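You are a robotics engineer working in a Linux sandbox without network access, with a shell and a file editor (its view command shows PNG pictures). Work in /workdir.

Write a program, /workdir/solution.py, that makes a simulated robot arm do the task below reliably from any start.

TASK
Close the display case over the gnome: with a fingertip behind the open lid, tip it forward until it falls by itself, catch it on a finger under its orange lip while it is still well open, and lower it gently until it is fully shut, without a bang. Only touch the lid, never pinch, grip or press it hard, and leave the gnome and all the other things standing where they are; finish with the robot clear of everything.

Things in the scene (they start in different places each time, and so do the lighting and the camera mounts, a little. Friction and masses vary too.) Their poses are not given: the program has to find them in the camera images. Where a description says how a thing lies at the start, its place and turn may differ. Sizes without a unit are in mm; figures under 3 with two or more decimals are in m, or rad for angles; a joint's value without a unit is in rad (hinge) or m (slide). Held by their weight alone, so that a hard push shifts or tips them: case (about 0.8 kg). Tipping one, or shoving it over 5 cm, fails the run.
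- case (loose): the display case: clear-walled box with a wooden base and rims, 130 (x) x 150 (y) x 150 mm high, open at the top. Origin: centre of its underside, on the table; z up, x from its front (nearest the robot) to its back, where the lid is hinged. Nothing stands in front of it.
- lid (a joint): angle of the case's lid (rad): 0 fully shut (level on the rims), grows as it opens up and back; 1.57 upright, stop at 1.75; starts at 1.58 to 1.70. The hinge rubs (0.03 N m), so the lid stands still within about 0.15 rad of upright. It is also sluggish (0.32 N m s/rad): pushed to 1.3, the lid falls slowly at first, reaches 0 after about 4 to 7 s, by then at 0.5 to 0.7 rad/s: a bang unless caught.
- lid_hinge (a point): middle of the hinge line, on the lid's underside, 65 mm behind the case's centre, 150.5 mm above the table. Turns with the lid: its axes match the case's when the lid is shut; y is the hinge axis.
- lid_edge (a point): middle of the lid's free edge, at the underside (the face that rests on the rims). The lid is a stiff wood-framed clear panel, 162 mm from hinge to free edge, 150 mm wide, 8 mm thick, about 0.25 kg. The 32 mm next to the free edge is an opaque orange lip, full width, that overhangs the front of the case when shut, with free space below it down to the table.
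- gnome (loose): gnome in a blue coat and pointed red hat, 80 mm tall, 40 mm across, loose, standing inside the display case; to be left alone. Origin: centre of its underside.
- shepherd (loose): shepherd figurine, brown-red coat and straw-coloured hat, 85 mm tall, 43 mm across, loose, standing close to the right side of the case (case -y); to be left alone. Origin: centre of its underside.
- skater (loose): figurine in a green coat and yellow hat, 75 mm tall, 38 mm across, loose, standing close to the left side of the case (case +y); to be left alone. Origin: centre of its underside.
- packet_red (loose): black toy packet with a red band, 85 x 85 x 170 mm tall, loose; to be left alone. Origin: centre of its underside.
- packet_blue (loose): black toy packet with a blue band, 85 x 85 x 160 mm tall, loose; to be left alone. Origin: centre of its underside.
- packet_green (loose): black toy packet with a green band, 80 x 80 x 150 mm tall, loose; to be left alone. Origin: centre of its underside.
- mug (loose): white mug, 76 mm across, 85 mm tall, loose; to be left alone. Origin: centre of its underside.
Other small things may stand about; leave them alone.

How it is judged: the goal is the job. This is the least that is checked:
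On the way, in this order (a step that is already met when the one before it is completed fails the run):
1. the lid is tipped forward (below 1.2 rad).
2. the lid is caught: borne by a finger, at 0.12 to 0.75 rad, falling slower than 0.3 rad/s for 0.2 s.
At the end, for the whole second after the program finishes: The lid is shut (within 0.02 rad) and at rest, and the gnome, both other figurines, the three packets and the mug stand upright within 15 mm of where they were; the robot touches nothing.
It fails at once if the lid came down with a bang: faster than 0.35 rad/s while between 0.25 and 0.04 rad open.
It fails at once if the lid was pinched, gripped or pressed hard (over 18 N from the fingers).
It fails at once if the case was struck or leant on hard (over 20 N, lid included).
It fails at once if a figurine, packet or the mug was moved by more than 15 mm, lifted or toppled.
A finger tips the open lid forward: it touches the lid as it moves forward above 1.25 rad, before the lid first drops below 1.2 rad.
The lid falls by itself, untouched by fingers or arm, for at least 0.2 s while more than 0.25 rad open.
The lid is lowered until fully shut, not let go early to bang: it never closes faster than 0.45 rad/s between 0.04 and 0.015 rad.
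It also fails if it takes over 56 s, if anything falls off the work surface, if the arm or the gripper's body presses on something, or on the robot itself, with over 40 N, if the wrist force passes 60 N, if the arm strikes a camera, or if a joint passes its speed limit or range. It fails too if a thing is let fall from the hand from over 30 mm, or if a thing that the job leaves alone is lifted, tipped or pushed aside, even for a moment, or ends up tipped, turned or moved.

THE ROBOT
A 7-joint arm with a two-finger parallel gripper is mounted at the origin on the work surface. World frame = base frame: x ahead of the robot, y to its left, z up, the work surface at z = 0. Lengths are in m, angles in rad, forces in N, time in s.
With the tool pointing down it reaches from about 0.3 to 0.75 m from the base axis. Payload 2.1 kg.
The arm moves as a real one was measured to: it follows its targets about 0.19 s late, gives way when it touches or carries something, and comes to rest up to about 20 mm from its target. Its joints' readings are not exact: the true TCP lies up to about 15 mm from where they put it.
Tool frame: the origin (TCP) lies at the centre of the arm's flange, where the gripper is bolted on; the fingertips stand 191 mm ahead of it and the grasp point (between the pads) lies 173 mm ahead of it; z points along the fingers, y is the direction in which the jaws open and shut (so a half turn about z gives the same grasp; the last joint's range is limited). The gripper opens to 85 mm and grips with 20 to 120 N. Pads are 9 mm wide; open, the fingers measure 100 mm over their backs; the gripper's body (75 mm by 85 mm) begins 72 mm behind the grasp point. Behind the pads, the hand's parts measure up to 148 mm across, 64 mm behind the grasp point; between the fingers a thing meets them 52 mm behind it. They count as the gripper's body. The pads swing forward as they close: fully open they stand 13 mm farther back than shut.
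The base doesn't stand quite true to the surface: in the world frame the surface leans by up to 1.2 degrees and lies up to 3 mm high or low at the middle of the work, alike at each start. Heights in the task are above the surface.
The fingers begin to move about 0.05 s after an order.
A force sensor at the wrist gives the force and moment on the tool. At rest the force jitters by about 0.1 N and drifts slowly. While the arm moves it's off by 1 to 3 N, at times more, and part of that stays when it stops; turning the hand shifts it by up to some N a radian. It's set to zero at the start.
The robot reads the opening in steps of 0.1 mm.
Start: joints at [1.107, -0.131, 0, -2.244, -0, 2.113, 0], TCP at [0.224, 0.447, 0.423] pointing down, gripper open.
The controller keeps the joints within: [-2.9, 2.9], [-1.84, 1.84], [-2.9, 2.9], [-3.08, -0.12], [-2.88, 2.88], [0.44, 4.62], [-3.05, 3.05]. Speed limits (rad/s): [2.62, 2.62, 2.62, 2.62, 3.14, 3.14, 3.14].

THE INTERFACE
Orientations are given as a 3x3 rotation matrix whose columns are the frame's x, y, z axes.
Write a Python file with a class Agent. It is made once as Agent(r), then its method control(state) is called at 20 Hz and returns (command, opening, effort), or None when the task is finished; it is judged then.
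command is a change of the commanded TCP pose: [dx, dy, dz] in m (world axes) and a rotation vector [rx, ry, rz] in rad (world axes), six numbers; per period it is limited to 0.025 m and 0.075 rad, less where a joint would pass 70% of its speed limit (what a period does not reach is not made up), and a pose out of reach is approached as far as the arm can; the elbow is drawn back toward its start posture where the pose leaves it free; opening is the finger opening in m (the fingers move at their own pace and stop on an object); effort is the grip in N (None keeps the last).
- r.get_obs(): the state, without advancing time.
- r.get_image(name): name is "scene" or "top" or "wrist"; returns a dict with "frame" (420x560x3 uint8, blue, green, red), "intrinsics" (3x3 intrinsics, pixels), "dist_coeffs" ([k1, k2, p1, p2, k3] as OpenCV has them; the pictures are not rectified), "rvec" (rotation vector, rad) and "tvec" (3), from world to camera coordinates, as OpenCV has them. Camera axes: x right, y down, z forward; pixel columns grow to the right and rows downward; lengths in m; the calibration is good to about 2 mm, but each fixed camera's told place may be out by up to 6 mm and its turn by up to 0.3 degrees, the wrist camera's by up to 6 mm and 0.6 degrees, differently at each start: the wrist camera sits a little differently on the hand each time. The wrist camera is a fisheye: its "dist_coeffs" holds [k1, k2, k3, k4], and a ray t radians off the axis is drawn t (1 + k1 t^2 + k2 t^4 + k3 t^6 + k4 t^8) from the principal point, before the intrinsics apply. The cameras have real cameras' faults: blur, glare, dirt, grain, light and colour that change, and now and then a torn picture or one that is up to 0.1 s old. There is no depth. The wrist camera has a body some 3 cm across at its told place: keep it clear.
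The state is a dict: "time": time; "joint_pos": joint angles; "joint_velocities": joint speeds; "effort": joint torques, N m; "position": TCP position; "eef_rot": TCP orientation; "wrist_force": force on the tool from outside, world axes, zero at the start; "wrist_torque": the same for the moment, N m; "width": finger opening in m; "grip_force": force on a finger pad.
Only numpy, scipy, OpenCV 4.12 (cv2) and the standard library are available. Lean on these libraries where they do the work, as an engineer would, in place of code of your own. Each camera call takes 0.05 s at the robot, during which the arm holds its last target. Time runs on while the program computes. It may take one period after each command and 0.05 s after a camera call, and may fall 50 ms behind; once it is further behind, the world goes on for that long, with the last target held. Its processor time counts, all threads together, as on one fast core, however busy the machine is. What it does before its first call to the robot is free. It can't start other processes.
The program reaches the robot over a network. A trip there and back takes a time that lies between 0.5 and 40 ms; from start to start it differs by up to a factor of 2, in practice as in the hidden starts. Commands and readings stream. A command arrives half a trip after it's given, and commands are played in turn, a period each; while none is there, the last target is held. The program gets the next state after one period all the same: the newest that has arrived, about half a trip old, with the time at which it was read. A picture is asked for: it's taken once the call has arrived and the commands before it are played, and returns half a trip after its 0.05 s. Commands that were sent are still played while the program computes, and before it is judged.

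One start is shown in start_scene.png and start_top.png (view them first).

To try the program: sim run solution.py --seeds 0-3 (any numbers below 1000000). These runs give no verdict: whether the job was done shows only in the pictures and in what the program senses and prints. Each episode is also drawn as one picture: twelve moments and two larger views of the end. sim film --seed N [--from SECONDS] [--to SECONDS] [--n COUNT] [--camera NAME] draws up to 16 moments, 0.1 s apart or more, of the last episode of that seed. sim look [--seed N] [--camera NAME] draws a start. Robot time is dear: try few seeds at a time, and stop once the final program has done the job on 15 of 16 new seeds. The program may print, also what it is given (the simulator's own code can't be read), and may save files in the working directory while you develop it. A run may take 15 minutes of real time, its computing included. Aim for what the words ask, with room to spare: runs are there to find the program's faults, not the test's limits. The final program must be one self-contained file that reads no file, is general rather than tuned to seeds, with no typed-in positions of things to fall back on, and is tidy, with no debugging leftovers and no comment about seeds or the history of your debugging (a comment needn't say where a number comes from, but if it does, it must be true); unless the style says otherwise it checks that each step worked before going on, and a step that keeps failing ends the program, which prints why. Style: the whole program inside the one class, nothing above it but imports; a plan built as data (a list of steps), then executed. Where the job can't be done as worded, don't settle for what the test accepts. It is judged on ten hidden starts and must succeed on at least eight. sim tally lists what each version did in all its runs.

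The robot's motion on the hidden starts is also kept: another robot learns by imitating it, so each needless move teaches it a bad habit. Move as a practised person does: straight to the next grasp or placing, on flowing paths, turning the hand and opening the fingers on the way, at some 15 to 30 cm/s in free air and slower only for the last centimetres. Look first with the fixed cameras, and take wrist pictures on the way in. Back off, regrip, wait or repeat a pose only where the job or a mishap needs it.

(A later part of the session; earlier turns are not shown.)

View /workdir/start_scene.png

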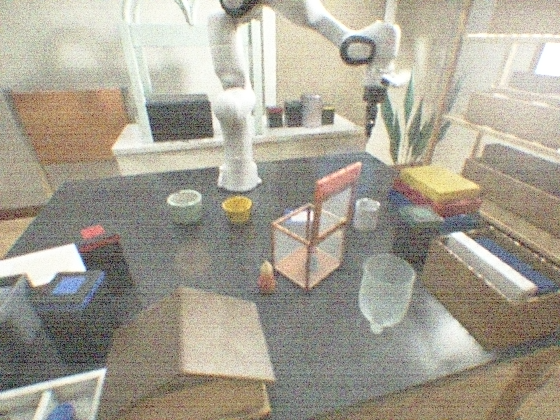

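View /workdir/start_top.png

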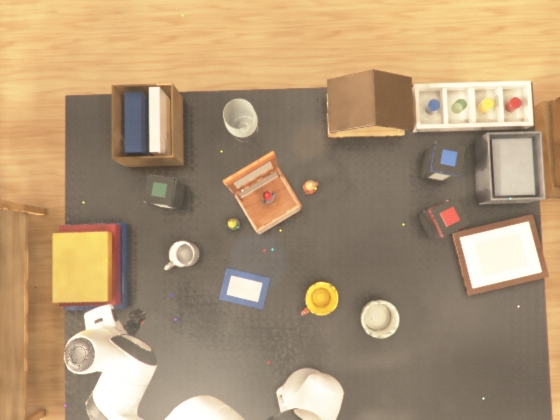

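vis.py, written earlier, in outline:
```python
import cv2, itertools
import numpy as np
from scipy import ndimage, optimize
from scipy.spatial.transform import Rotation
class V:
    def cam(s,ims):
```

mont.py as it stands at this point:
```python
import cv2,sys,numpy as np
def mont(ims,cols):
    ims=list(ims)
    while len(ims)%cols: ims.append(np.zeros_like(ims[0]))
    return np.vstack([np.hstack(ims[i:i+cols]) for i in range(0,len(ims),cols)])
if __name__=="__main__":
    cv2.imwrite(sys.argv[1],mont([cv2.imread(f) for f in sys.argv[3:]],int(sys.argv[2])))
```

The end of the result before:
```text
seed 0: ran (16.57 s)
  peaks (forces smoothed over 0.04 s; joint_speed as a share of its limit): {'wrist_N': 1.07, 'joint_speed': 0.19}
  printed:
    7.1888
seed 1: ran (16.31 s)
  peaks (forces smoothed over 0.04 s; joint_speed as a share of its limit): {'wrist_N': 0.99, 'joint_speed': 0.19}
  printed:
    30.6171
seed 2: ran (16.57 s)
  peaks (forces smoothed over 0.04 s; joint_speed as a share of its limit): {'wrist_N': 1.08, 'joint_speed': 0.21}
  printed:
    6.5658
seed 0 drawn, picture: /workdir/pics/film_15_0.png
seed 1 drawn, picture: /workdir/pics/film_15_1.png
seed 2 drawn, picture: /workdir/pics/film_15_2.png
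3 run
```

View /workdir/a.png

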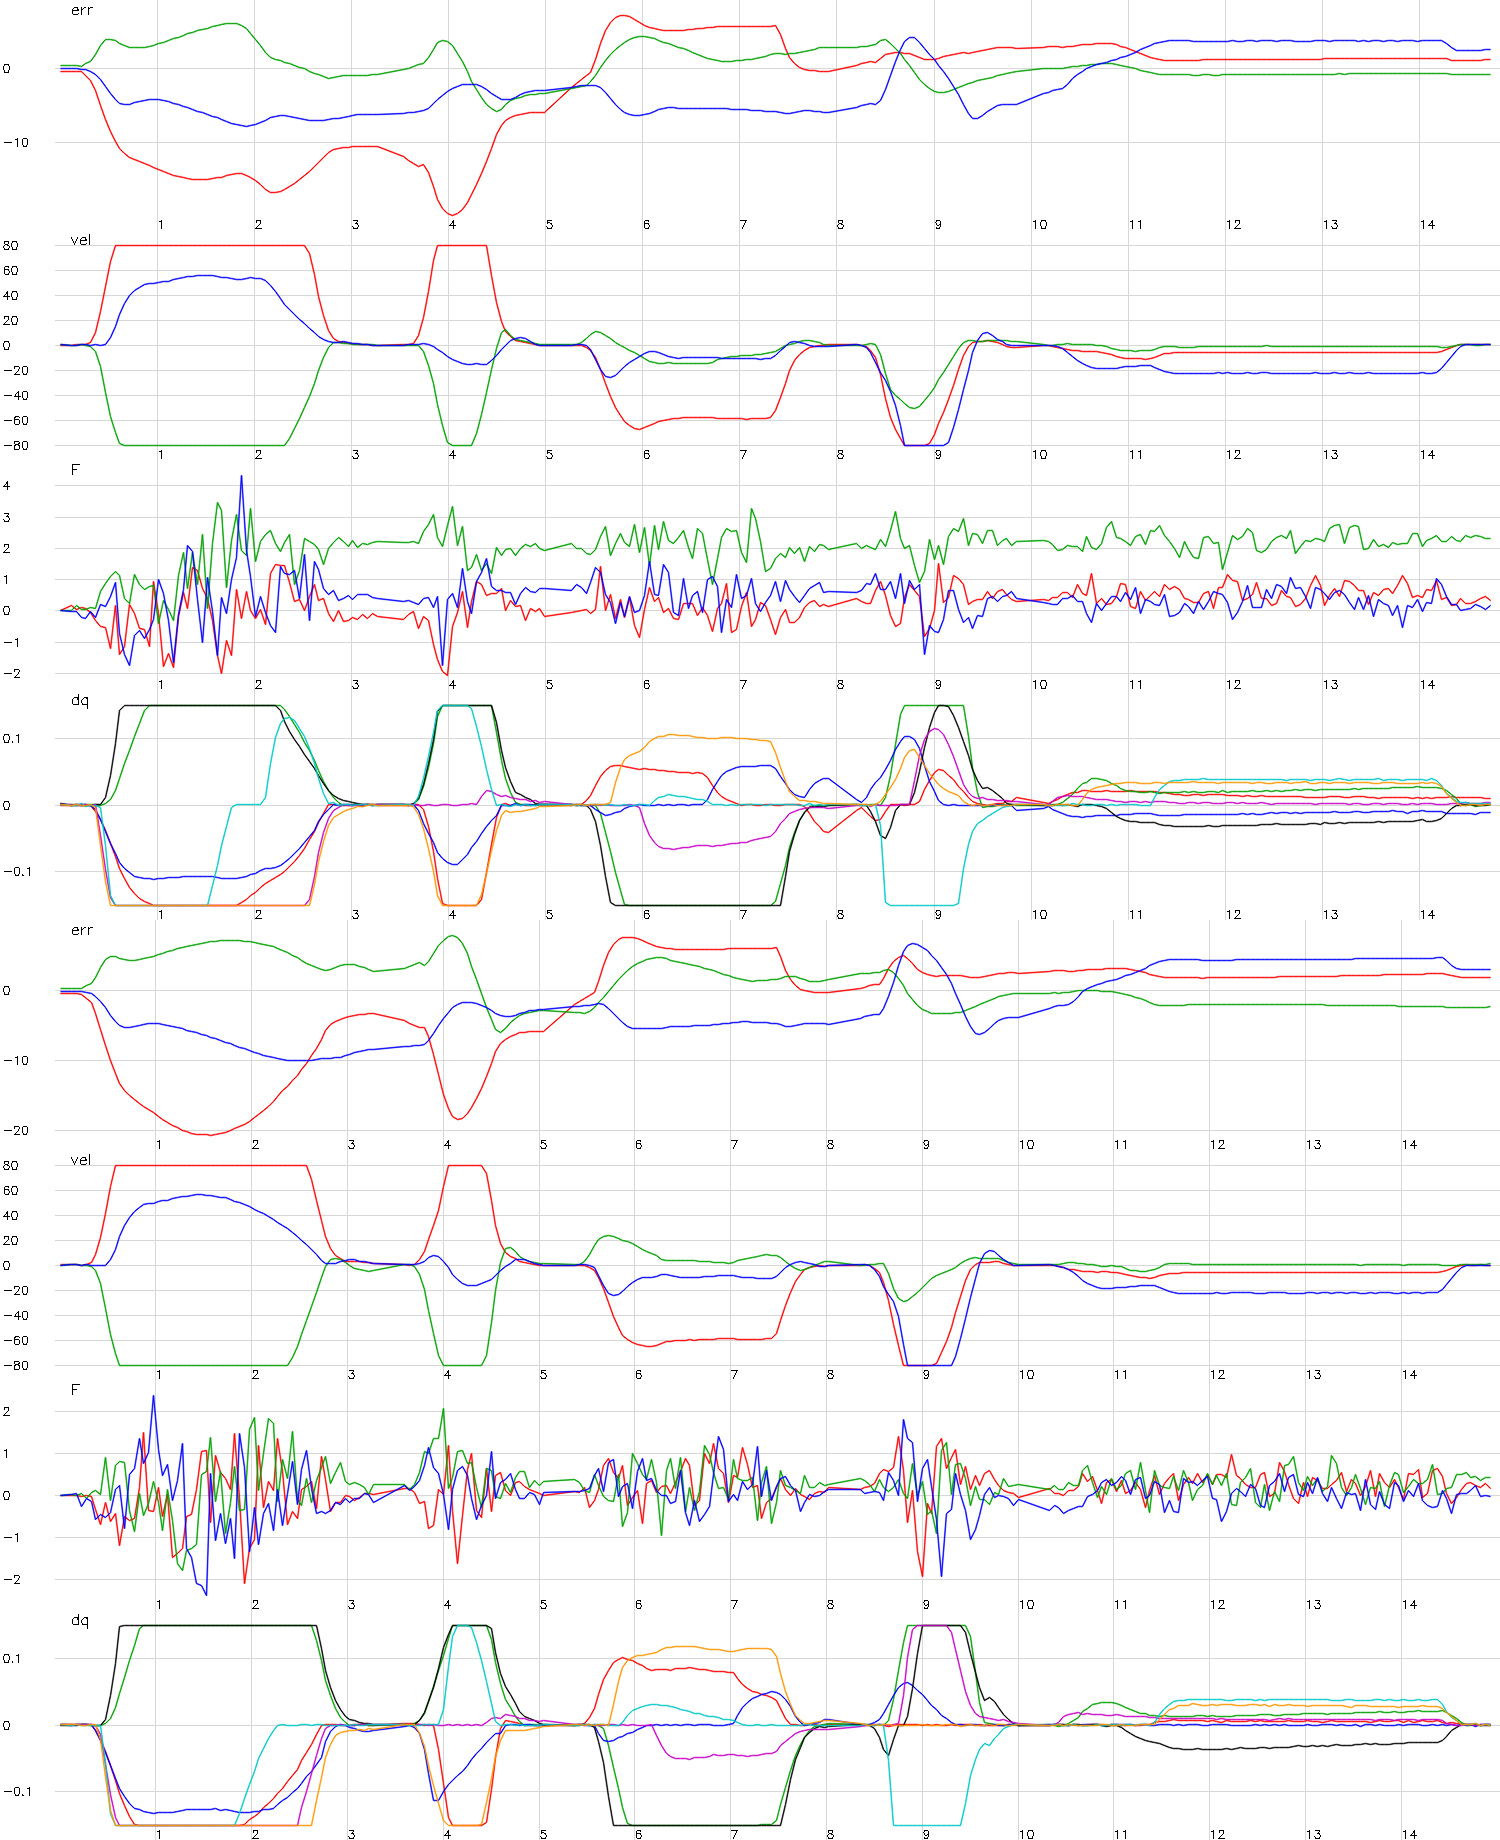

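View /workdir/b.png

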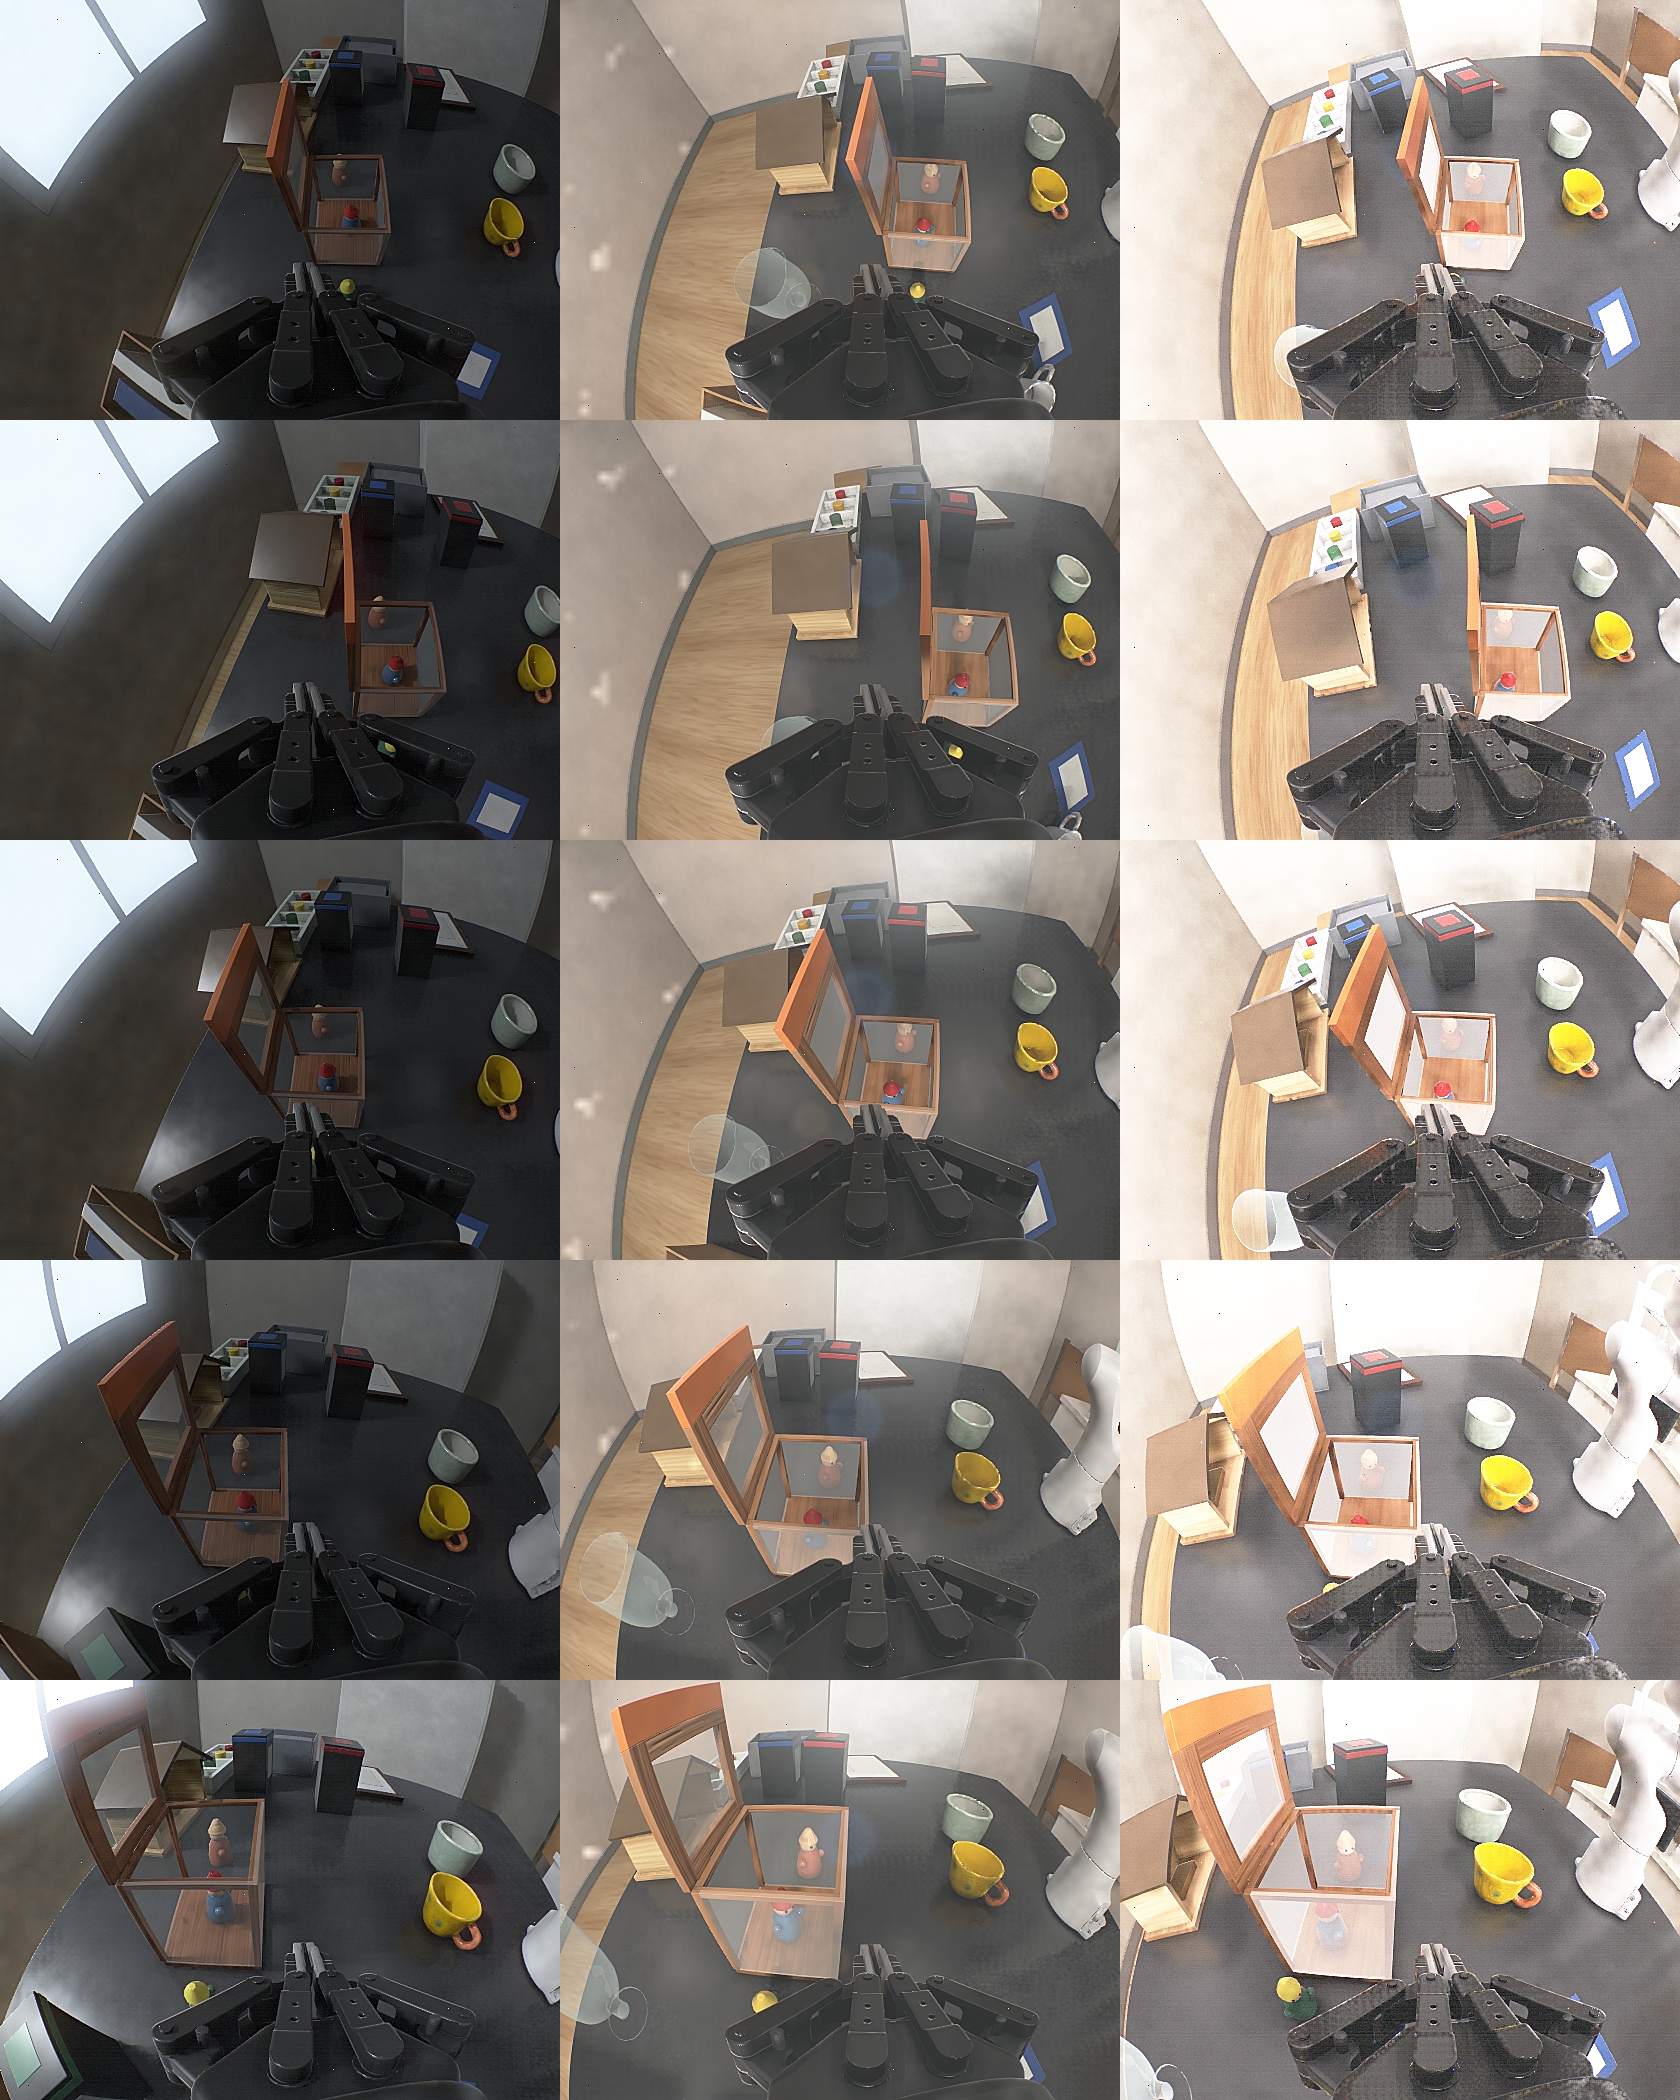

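```bash
cd /workdir; cat > fit.py <<'E'
import itertools
from types import SimpleNamespace
import cv2
import numpy as np
from scipy import ndimage
from scipy.spatial.transform import Rotation
class F:
    HINGE=np.array([.065,0,0.])
    CASE=np.array([[(-65,-75,-150.5),(65,75,-140.5)]]
      +[[(x,y,-150),(x+6,y+6,-.5)] for x in(-65,59) for y in(-75,69)]
      +[[(x,-75,-6.5),(x+6,75,-.5)] for x in(-65,59)]
      +[[(-65,y,-6.5),(65,y+6,-.5)] for y in(-75,69)])/1e3
    LID=np.array([[(-162,-75,0),(-115,75,8)],[(-15,-75,0),(0,75,8)],[(-130,-75,0),(0,-60,8)],[(-130,60,0),(0,75,8)]])/1e3
    def __init__(s):
        C=[];P=[];T=[];L=[]
        for k,b in enumerate(np.r_[s.CASE,s.LID]):
            c=np.array(list(itertools.product(*b.T)));C.append(c)
            for p,q in itertools.combinations(c,2):
                n=int(np.linalg.norm(q-p)/.009)
                if np.count_nonzero(q-p)==1 and n>2:
                    for u in (np.arange(n)+.5)/n:P.append([p+(q-p)*u,p+(q-p)*(u+.1/n)]);L.append(k>=len(s.CASE))
        s.corners=np.array(C);s.clid=np.arange(len(C))>=len(s.CASE);s.edges=np.array(P);s.elid=np.array(L)
    def view(s,ims,name):
        im=ims[0];f=np.mean([i['frame'] for i in ims],axis=0,dtype=np.float32);f=cv2.GaussianBlur(f,(0,0),1.)
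        warm=(f@np.float32([-.3,-.7,1]))/np.sqrt(f[...,2]+20)
        return SimpleNamespace(name=name,R=cv2.Rodrigues(np.array(im['rvec'],float))[0],t=np.ravel(im['tvec']),K=np.array(im['intrinsics']),D=np.array(im['dist_coeffs'],float),warm=warm,frame=im['frame'])
    def place(s,pose,pts,lid):
        pts=pts.copy();pts[lid]=pts[lid]@cv2.Rodrigues(np.array([0,pose[6],0]))[0].T+s.HINGE
        return pts@Rotation.from_euler('xyz',pose[3:6]).as_matrix().T+pose[:3]
    def rays(s,v,P):
        c=P@v.R.T+v.t;return c[...,:2]/np.maximum(c[...,2:],.02)
    def pix(s,v,P):
        r=s.rays(v,P)
        if v.name=='wrist':u=cv2.fisheye.distortPoints(r.reshape(-1,1,2),v.K,v.D)
        else:u=cv2.projectPoints(P.reshape(-1,3),v.R,v.t,v.K,v.D)[0]
        return u.reshape(r.shape)
    @staticmethod
    def normals(e):
        d=e[:,1]-e[:,0];d/=np.linalg.norm(d,axis=1,keepdims=True)+1e-12;return d[:,::-1]*[1,-1]
    def outline(s,v,pose):
        c=s.rays(v,s.place(pose,s.corners,s.clid));lo=c.min((0,1));k=580/np.ptp(c,axis=(0,1)).max()
        m=np.zeros((600,600),'u1')
        for b in (c-lo)*k+10:cv2.fillConvexPoly(m,cv2.convexHull(np.int32(b*16)),1,shift=4)
        W=s.place(pose,s.edges,s.elid);e=(s.rays(v,W)-lo)*k+10;n=s.normals(e)
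        a,b=[m[tuple(np.rint(e[:,0]+d*n).astype(int).T[::-1])].astype(int) for d in(1.8,-1.8)]
        i=np.flatnonzero(a!=b);u=s.pix(v,W[i]);n=s.normals(u)*(a-b)[i,None];u=u[:,0]
        ok=(u>3).all(1)&(u<[556,416]).all(1)
        if v.name=='wrist':ok&=u[:,1]<258+.45*abs(u[:,0]-308)
        return i[ok],u[ok],n[ok]
    def samp(s,v,u):
        return cv2.remap(v.warm,u.astype(np.float32),None,cv2.INTER_LINEAR,borderMode=cv2.BORDER_REPLICATE)
    def contrast(s,v,u,n):
        return s.samp(v,u+n[:,None])-s.samp(v,u-n[:,None])
    def fit(s,views,prior,sig,first):
        pose=prior.copy();shift=np.zeros((len(views),2));N=7+shift.size
        for it,reach in enumerate((6,5,4,3,2.5)):
            A=[np.diag(1/np.r_[sig,[(.01 if v.name=='wrist' else 2.) for v in views for _ in 'uv']])];B=[A[0]@np.r_[prior-pose,-shift.ravel()]];sup=[]
            for k,v in enumerate(views):
                i,u,n=s.outline(v,pose);d=shift[k]
                if it==0:
                    g=np.mgrid[-10:11,-10:11].reshape(2,-1).T*first/10
                    d=g[np.tanh(s.contrast(v,u[:,None]+g,n)).sum(0).argmax()]
                o=np.arange(-reach,reach+.1,.25);c=s.contrast(v,(u+d)[:,None]+n[:,None]*o[:,None],n)
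                j=(c*(1-.3*(o/reach)**2)).argmax(1);off=o[j];w=np.clip(c.max(1)/.5,0,1)*(1-(off/reach)**2)
                sup.append(np.mean((c.max(1)>.2)&(abs(off)<1.5)))
                J=np.zeros((len(i),N));J[:,7+2*k:9+2*k]=n
                for p in range(7):J[:,p]=((s.pix(v,s.place(pose+np.eye(7)[p]*1e-4,s.edges[i,0],s.elid[i]))-u)*n).sum(1)/1e-4
                A.append(J*w[:,None]/2);B.append((off+n@(d-shift[k]))*w/2)
                v.dbg=(i,u+d,n,off,w)
            x=np.linalg.lstsq(np.vstack(A),np.concatenate(B),rcond=None)[0];pose+=x[:7];shift+=x[7:].reshape(-1,2)
        return pose,np.array(sup),shift
def draw(v,size=600):
    i,u,n,off,w=v.dbg;c=(u.min(0)+u.max(0))/2;k=size/(np.ptp(u,axis=0).max()+20);M=np.array([[k,0,size/2-k*c[0]],[0,k,size/2-k*c[1]]])
    f=v.frame
    if f.mean()<80:f=(255*(f/255)**.6).astype('u1')
    im=cv2.warpAffine(f,M,(size,size),flags=cv2.INTER_CUBIC)
    for p,ww in zip(u*k+M[:,2],w):cv2.circle(im,tuple(np.rint(p).astype(int)),1,(0,255,0) if ww>.4 else (255,0,0),-1)
    return im
if __name__=="__main__":
    import pickle,time,glob
    from vis import V
    from mont import mont
    np.set_printoptions(precision=4,suppress=True,linewidth=170)
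    f=F();I=[];PS=[];sig=np.array([.02,.02,.004,.012,.012,.15,.06])
    for i in range(12):
        d=pickle.load(open(f'data/s{i}.pkl','rb'));x,y,a,_=V().coarse(V().cam(d['top']))[0];t=time.time()
        vs=[f.view(d[n][:1],n) for n in('top','scene')];p,sup,sh=f.fit(vs,np.array([x,y,.1505,0,0,a,1.64]),sig,12);print(i,p,sup,sh.ravel().round(1),round(time.time()-t,3));PS.append(p)
        if i in(0,1,4,6,9,11):I+=[draw(v,450) for v in vs]
    cv2.imwrite('a.png',mont(I,4));I=[]
    for i,k in enumerate(('7.1888','30.6171','6.5658')):
        log,pics,_=pickle.load(open(f'data/dry_{k}.pkl','rb'))
        for j,p in enumerate(pics):
            t=time.time();v=f.view([p[1]],'wrist');q,sup,_=f.fit([v],PS[i],np.array([.02,.02,.02,.03,.03,.03,.03]),20);print(i,j,q-PS[i],sup,round(time.time()-t,3))
            if j in(0,3,4):I.append(draw(v))
    cv2.imwrite('b.png',mont(I,3))
E
python3 fit.py
```

View /workdir/a.png

View /workdir/b.png

```text
0 [ 0.5225 -0.0273  0.1517 -0.0077 -0.0336 -0.2948  1.6702] [0.9163 0.7656] [ 0.6 -3.6 -2.6 -1.9] 0.028
1 [ 0.6293  0.0277  0.1514 -0.0166 -0.0091  0.2145  1.5947] [0.8586 0.8503] [-2.7  3.  -1.1  0.5] 0.025
2 [ 0.5806  0.0329  0.1542 -0.0067 -0.0138 -0.1048  1.6655] [0.8777 0.8127] [ 0.1 -1.5  0.1  0. ] 0.025
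3 [ 0.5815 -0.0188  0.1506 -0.0136 -0.015   0.2291  1.6568] [0.9039 0.7893] [ 1.5  0.4 -0.   0. ] 0.025
4 [ 0.549  -0.0705  0.1538 -0.002  -0.0213 -0.4796  1.6566] [0.9261 0.7346] [ 0.2  0.4 -0.4 -0.8] 0.024
5 [ 0.5193 -0.0399  0.153  -0.0045 -0.0129 -0.2055  1.6873] [0.873  0.8127] [-0.3  1.7 -0.5 -0.8] 0.025
6 [ 0.4646  0.0462  0.157  -0.0029 -0.0008  0.2032  1.7169] [0.8084 0.8576] [ 0.3  2.1 -0.   0.7] 0.024
7 [ 0.5695  0.1783  0.1518 -0.0137 -0.0177  0.0233  1.6395] [0.9044 0.737 ] [ 0.7  0.   0.3 -0.7] 0.023
8 [ 0.5263  0.1169  0.1475 -0.0158 -0.0181  0.2607  1.6706] [0.903  0.8558] [0.4 0.5 0.7 1.3] 0.024
9 [ 0.6085 -0.0245  0.1539 -0.0133 -0.0102  0.1385  1.6236] [0.8796 0.8182] [ 0.4 -0.7 -0.9 -1.4] 0.025
10 [ 0.5701 -0.0775  0.1513 -0.0087 -0.0179 -0.2195  1.6292] [0.9067 0.8676] [ 1.6 -1.  -0.6  0.8] 0.025
11 [ 0.5025 -0.0092  0.1519 -0.0097 -0.0154 -0.1673  1.6777] [0.9023 0.7418] [-0.2  1.2 -0.7  0. ] 0.026
0 0 [ 0.0159 -0.0119 -0.0002  0.0106 -0.0172 -0.0138 -0.0102] [0.8594] 0.011
0 1 [ 0.013  -0.0111 -0.0015 -0.0004 -0.0306 -0.0131 -0.0077] [0.8438] 0.009
0 2 [ 0.0168 -0.0095 -0.0007 -0.0019 -0.021  -0.0133 -0.0098] [0.7877] 0.009
0 3 [ 0.0176 -0.0092  0.0016  0.0018 -0.0083 -0.0146 -0.0274] [0.8123] 0.009
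0 4 [ 0.0157 -0.0047  0.0055  0.0005 -0.0089  0.0222 -0.0496] [0.6572] 0.01
1 0 [ 0.0106 -0.0032  0.0093 -0.0015 -0.0244  0.01   -0.0014] [0.9441] 0.011
1 1 [ 0.0087 -0.0071  0.0058  0.0004 -0.0308  0.0015  0.0078] [0.9754] 0.009
1 2 [ 0.0086 -0.0012  0.0092 -0.0026 -0.0253  0.0162  0.0027] [0.8684] 0.01
1 3 [ 0.0094 -0.0004  0.0092 -0.0019 -0.0249  0.0203 -0.0015] [0.9231] 0.009
1 4 [ 0.0117 -0.      0.0072 -0.0008 -0.0017  0.0054 -0.0283] [0.7982] 0.01
2 0 [ 0.0062 -0.0039  0.003  -0.0065 -0.0325 -0.0099 -0.0083] [0.9659] 0.01
2 1 [ 0.0068 -0.0025  0.006  -0.0026 -0.0394 -0.0088 -0.0105] [0.9353] 0.009
2 2 [ 0.0066 -0.0031  0.0027 -0.0076 -0.0341 -0.0016 -0.011 ] [0.9321] 0.009
2 3 [ 0.0066 -0.0031  0.0037 -0.0116 -0.0354  0.0003 -0.0178] [0.9003] 0.01
2 4 [ 0.0054 -0.0016  0.0038 -0.0062 -0.0251  0.0061 -0.0245] [0.7381] 0.01
```

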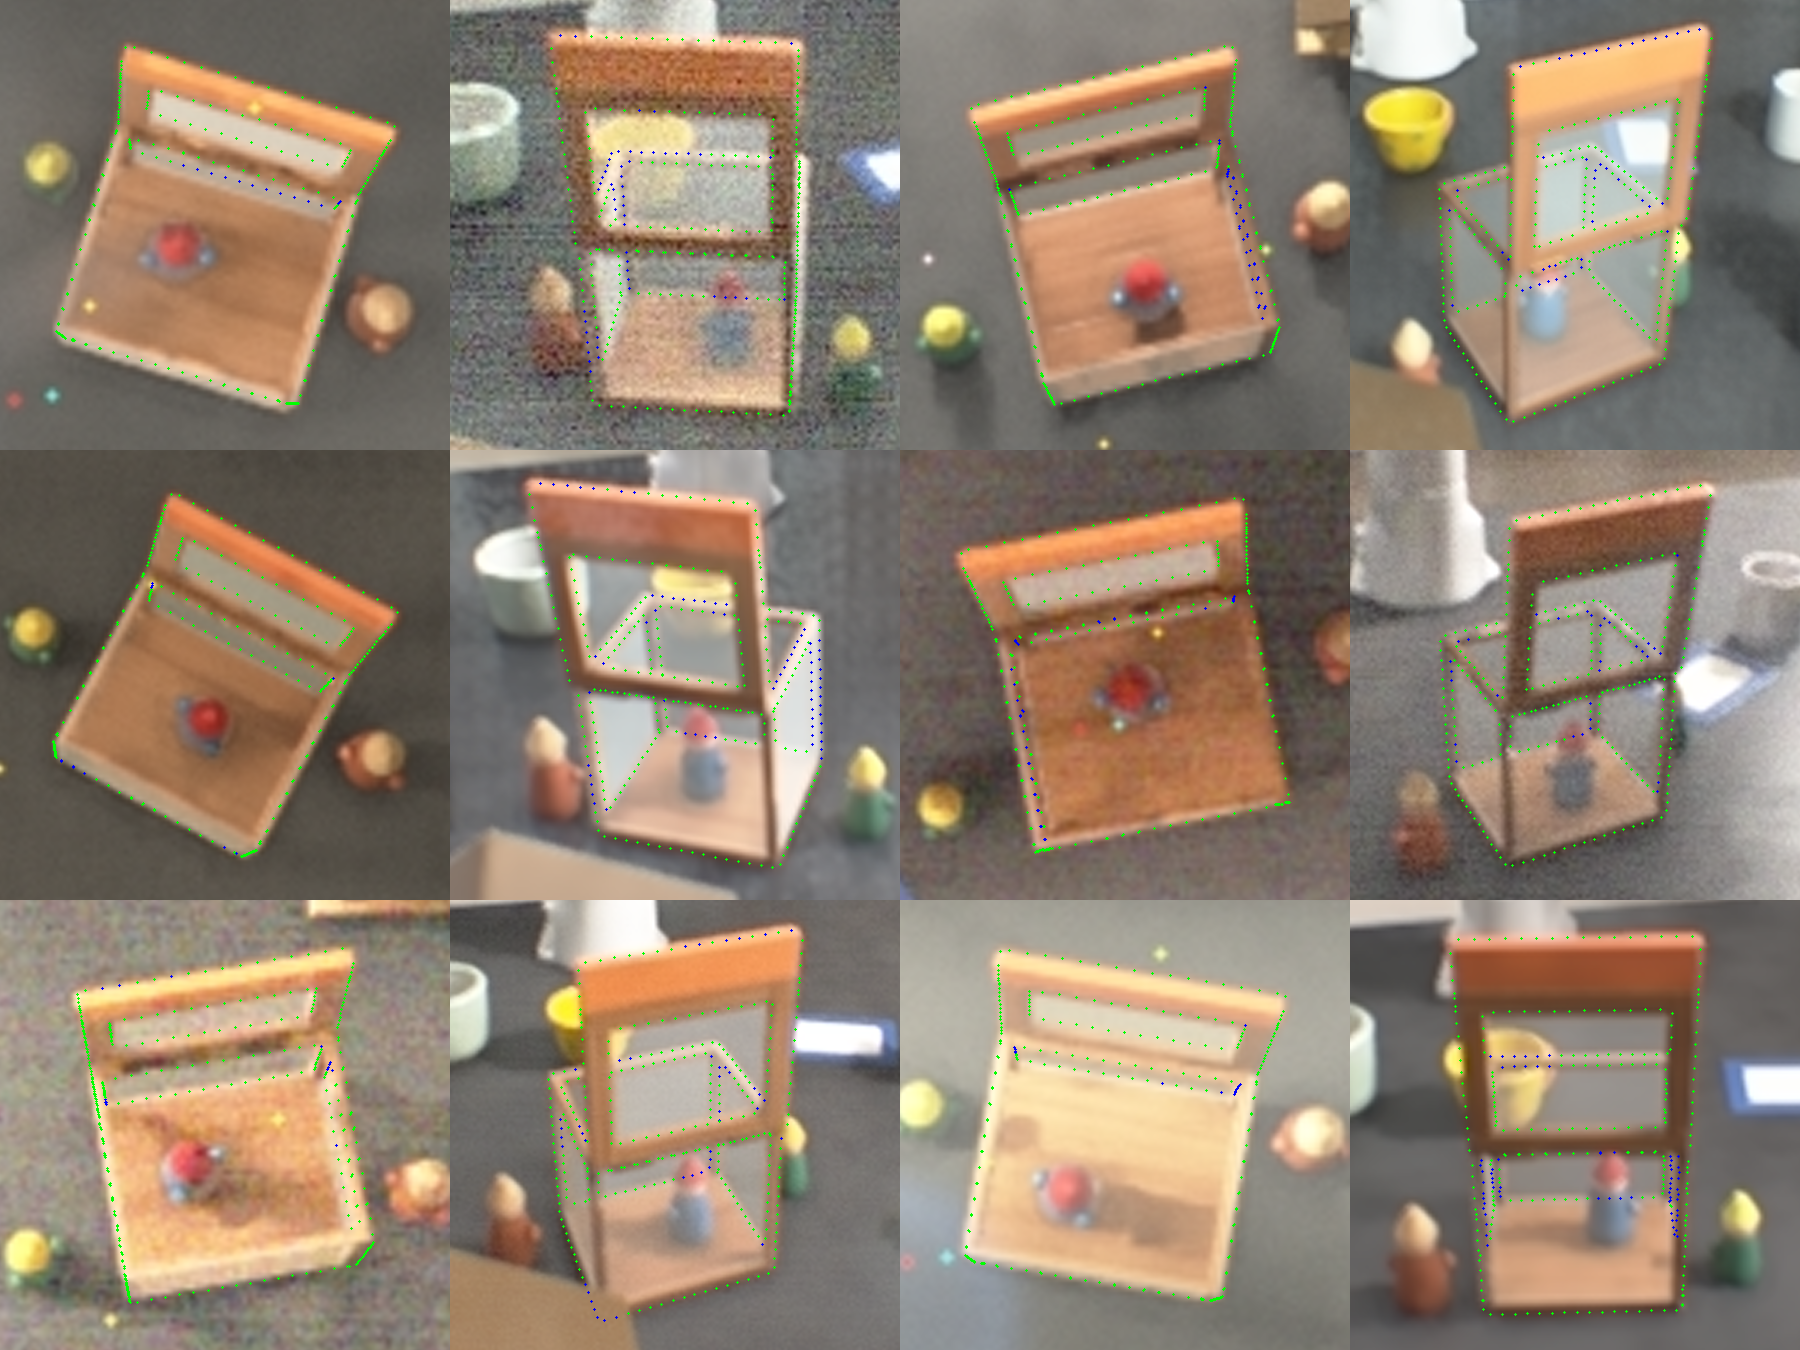

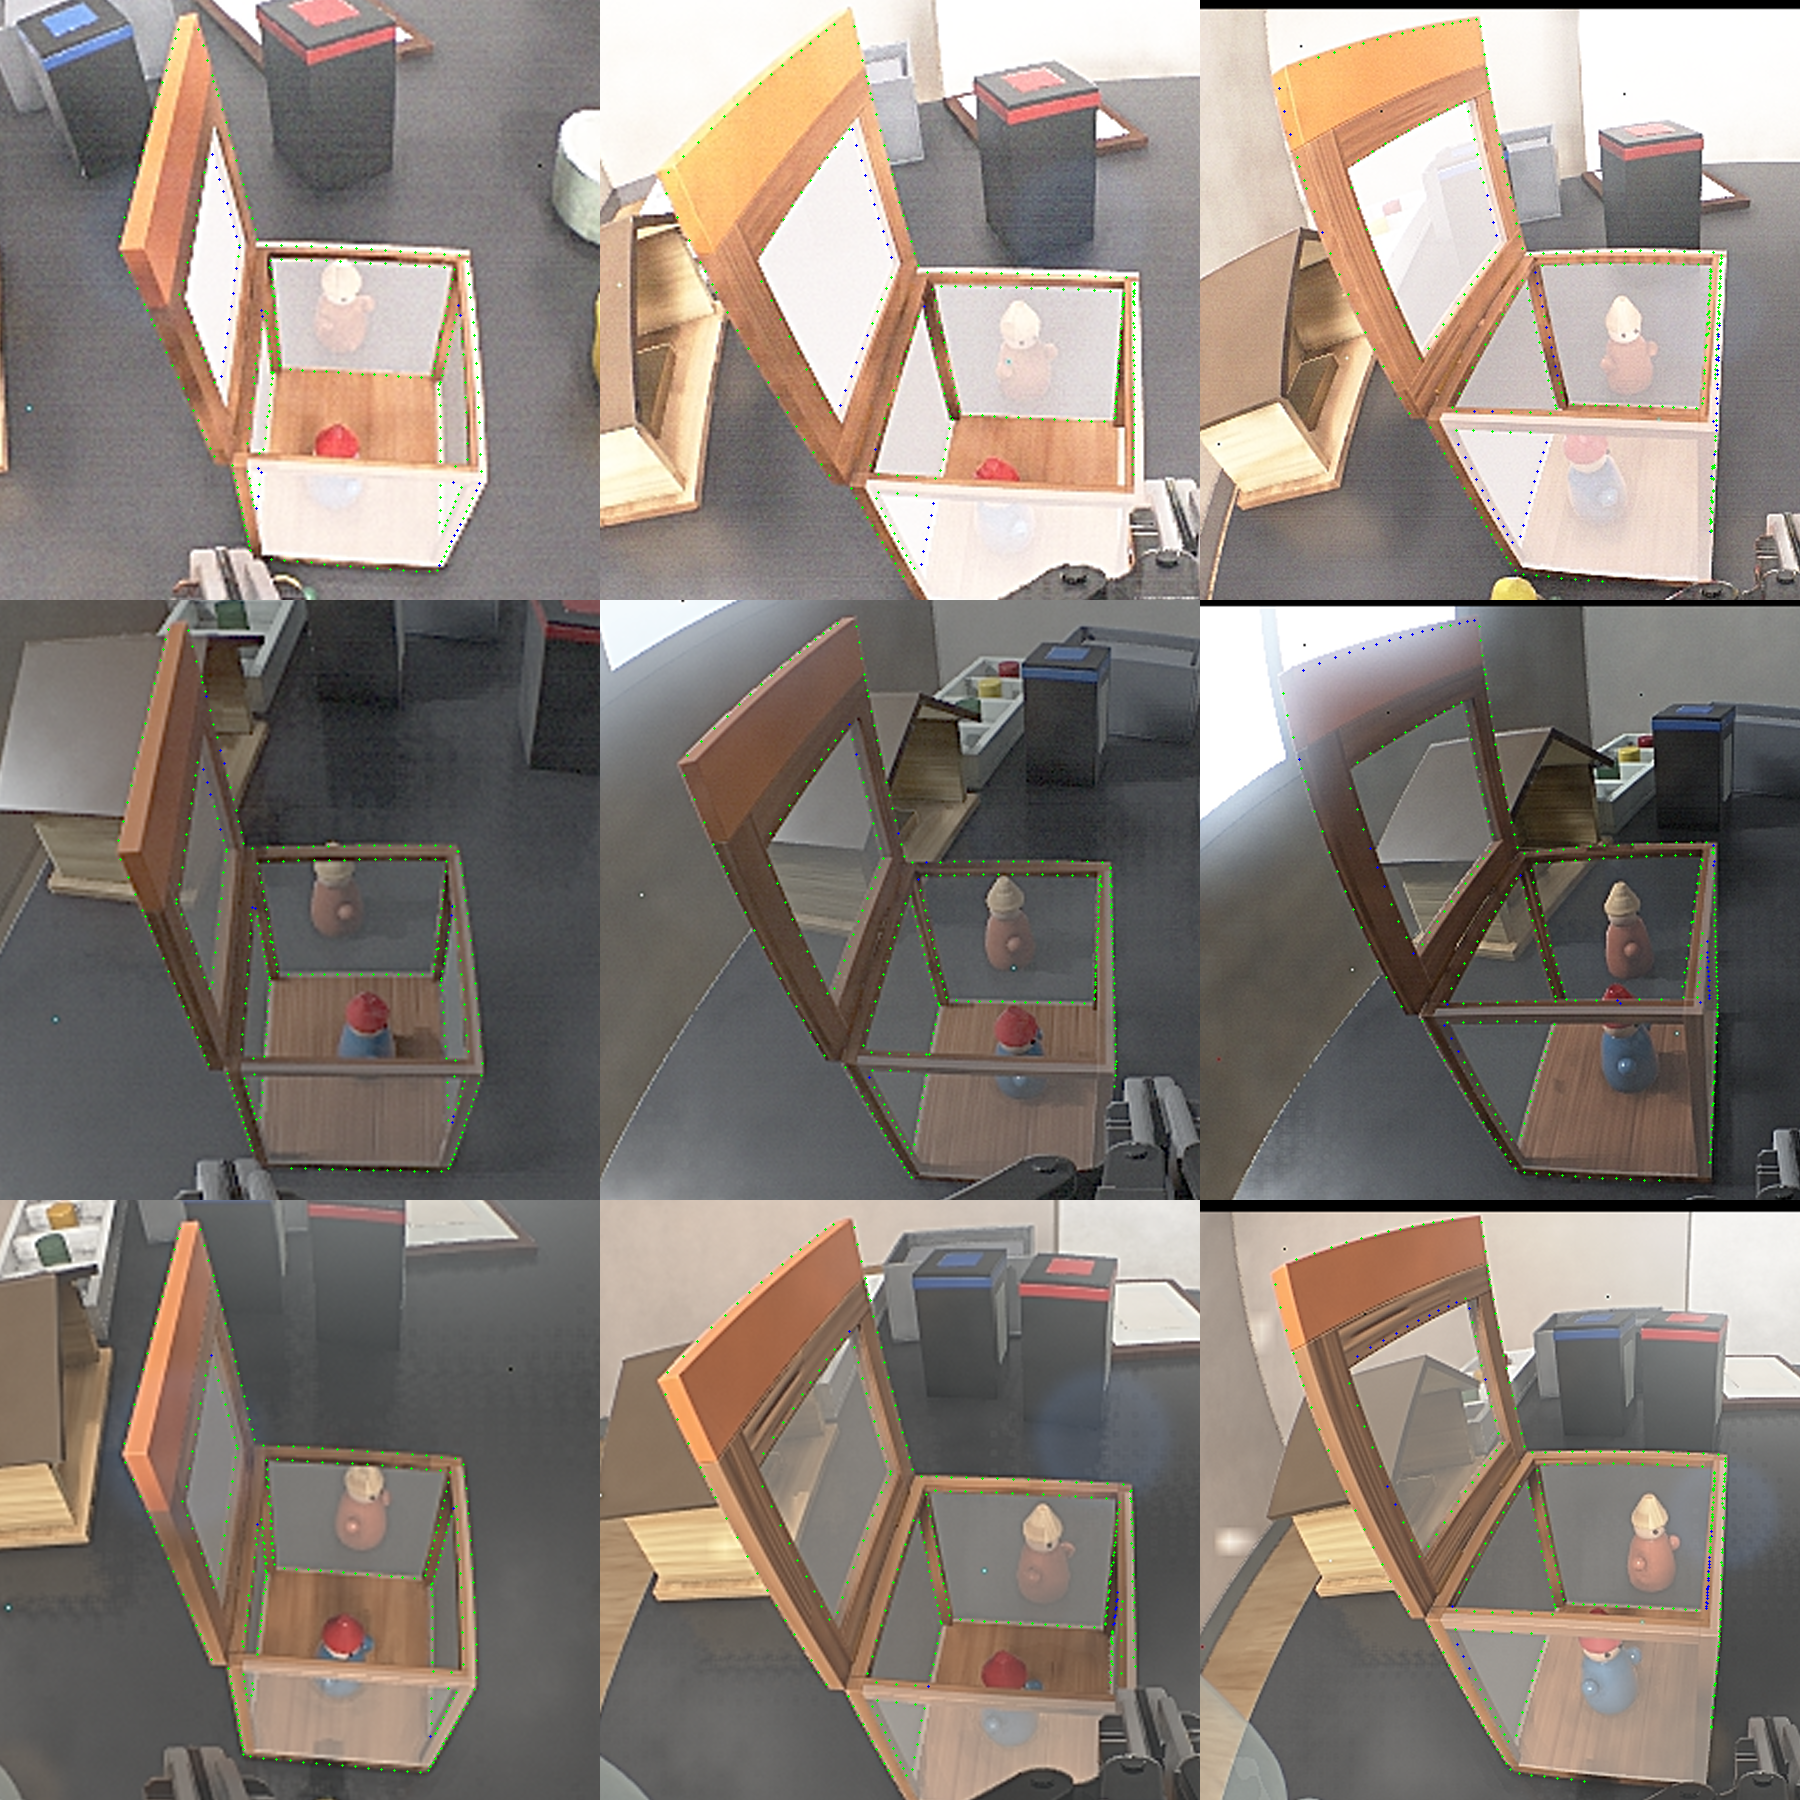

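```bash
cd /workdir; cat > geo.py <<'E'
from fit import *
import pickle
from mont import mont
np.set_printoptions(precision=4,suppress=True,linewidth=170)
def mk(g):
    b,p,rw,rh,f1,f2,f3=g
    F.CASE=np.array([[(-65,-75,-150.5),(65,75,-150.5+b)]]+[[(x,y,-150),(x+p,y+p,-.5)] for x in(-65,65-p) for y in(-75,75-p)]+[[(x,-75,-.5-rh),(x+rw,75,-.5)] for x in(-65,65-rw)]+[[(-65,y,-.5-rh),(65,y+rw,-.5)] for y in(-75,75-rw)])/1e3
    F.LID=np.array([[(-162,-75,0),(-130+f1,75,8)],[(-f2,-75,0),(0,75,8)],[(-130,-75,0),(0,-75+f3,8)],[(-130,75-f3,0),(0,75,8)]])/1e3
    return F()
g=[10,6,6,6,18,18,18];f=mk(g);D=[]
for k in('7.1888','30.6171','6.5658'):
    log,pics,(x,y,a)=pickle.load(open(f'data/dry_{k}.pkl','rb'))
    for p in pics:
        v=f.view([p[1]],'wrist');q=np.array([x+.01,y,.155,-.01,-.03,a,1.64])
        for r in(20,4):q=f.fit([v],q,np.array([.02,.02,.02,.03,.03,.03,.05]),r)[0]
        D.append((v,q))
def sc(g):
    f=mk(g);S=0
    for v,q in D:
        q=f.fit([v],q,np.full(7,.03),1)[0];i,u,n=f.outline(v,q);S+=np.tanh(f.contrast(v,u[:,None],n)).mean()
    return S/len(D)
for rep in range(2):
  for k in range(7):
    c=[g[:k]+[g[k]+d]+g[k+1:] for d in(-2,-1,0,1,2)];s=[sc(x) for x in c];g=c[np.argmax(s)];print(k,np.array(s),g)
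I=[]
for p in (pics[4],):
    st=p[0]
    for j,n in((1,'wrist'),(2,'scene'),(3,'top')):
        v=f.view([p[j]],n);P=np.array([[x,y,z] for x in(-.0045,) for y in(-.0075,.0075) for z in np.arange(.191,.12,-.01)])@st['eef_rot'].T+st['position'];u=f.pix(v,P)
        k=6 if j==1 else 10;c=u.mean(0);M=np.array([[k,0,300-k*c[0]],[0,k,300-k*c[1]]]);im=cv2.warpAffine(v.frame,M,(600,600),flags=2)
        for a in u*k+M[:,2]:cv2.circle(im,tuple(a.astype(int)),2,(0,255,0),-1)
        I.append(im)
for k,j in(('30.6171',1),('30.6171',0),('6.5658',1)):
    p=pickle.load(open(f'data/dry_{k}.pkl','rb'))[1][j];st=p[0];v=f.view([p[2]],'scene');P=np.array([[x,0,z] for x in(-.0045,.0045) for z in np.arange(.191,.12,-.01)])@st['eef_rot'].T+st['position'];u=f.pix(v,P)
    k=5;c=u.mean(0)+[20,-20];M=np.array([[k,0,300-k*c[0]],[0,k,300-k*c[1]]]);im=cv2.warpAffine(v.frame,M,(600,600),flags=2)
    for a in u*k+M[:,2]:cv2.circle(im,tuple(a.astype(int)),1,(0,255,0),-1)
    I.append(im)
cv2.imwrite('a.png',mont(I,3))
E
python3 geo.py
```

View /workdir/a.png

```text
0 [0.758  0.7579 0.7603 0.7605 0.7611] [12, 6, 6, 6, 18, 18, 18]
1 [0.7169 0.7487 0.7611 0.7654 0.7626] [12, 7, 6, 6, 18, 18, 18]
2 [0.7046 0.7303 0.7654 0.7884 0.7909] [12, 7, 8, 6, 18, 18, 18]
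3 [0.7926 0.7932 0.7909 0.7856 0.7788] [12, 7, 8, 5, 18, 18, 18]
4 [0.7908 0.7922 0.7932 0.7908 0.7866] [12, 7, 8, 5, 18, 18, 18]
5 [0.7931 0.794  0.7932 0.792  0.7886] [12, 7, 8, 5, 18, 17, 18]
6 [0.7922 0.7942 0.794  0.7918 0.7886] [12, 7, 8, 5, 18, 17, 17]
0 [0.7958 0.7955 0.7942 0.7926 0.7911] [10, 7, 8, 5, 18, 17, 17]
1 [0.776  0.7885 0.7958 0.7958 0.7905] [10, 7, 8, 5, 18, 17, 17]
2 [0.7581 0.7854 0.7958 0.7946 0.7789] [10, 7, 8, 5, 18, 17, 17]
3 [0.7903 0.7937 0.7958 0.7929 0.7883] [10, 7, 8, 5, 18, 17, 17]
4 [0.7926 0.7955 0.7958 0.7927 0.7894] [10, 7, 8, 5, 18, 17, 17]
5 [0.7954 0.7966 0.7958 0.7946 0.7926] [10, 7, 8, 5, 18, 16, 17]
6 [0.7903 0.7942 0.7966 0.7946 0.793 ] [10, 7, 8, 5, 18, 16, 17]
```

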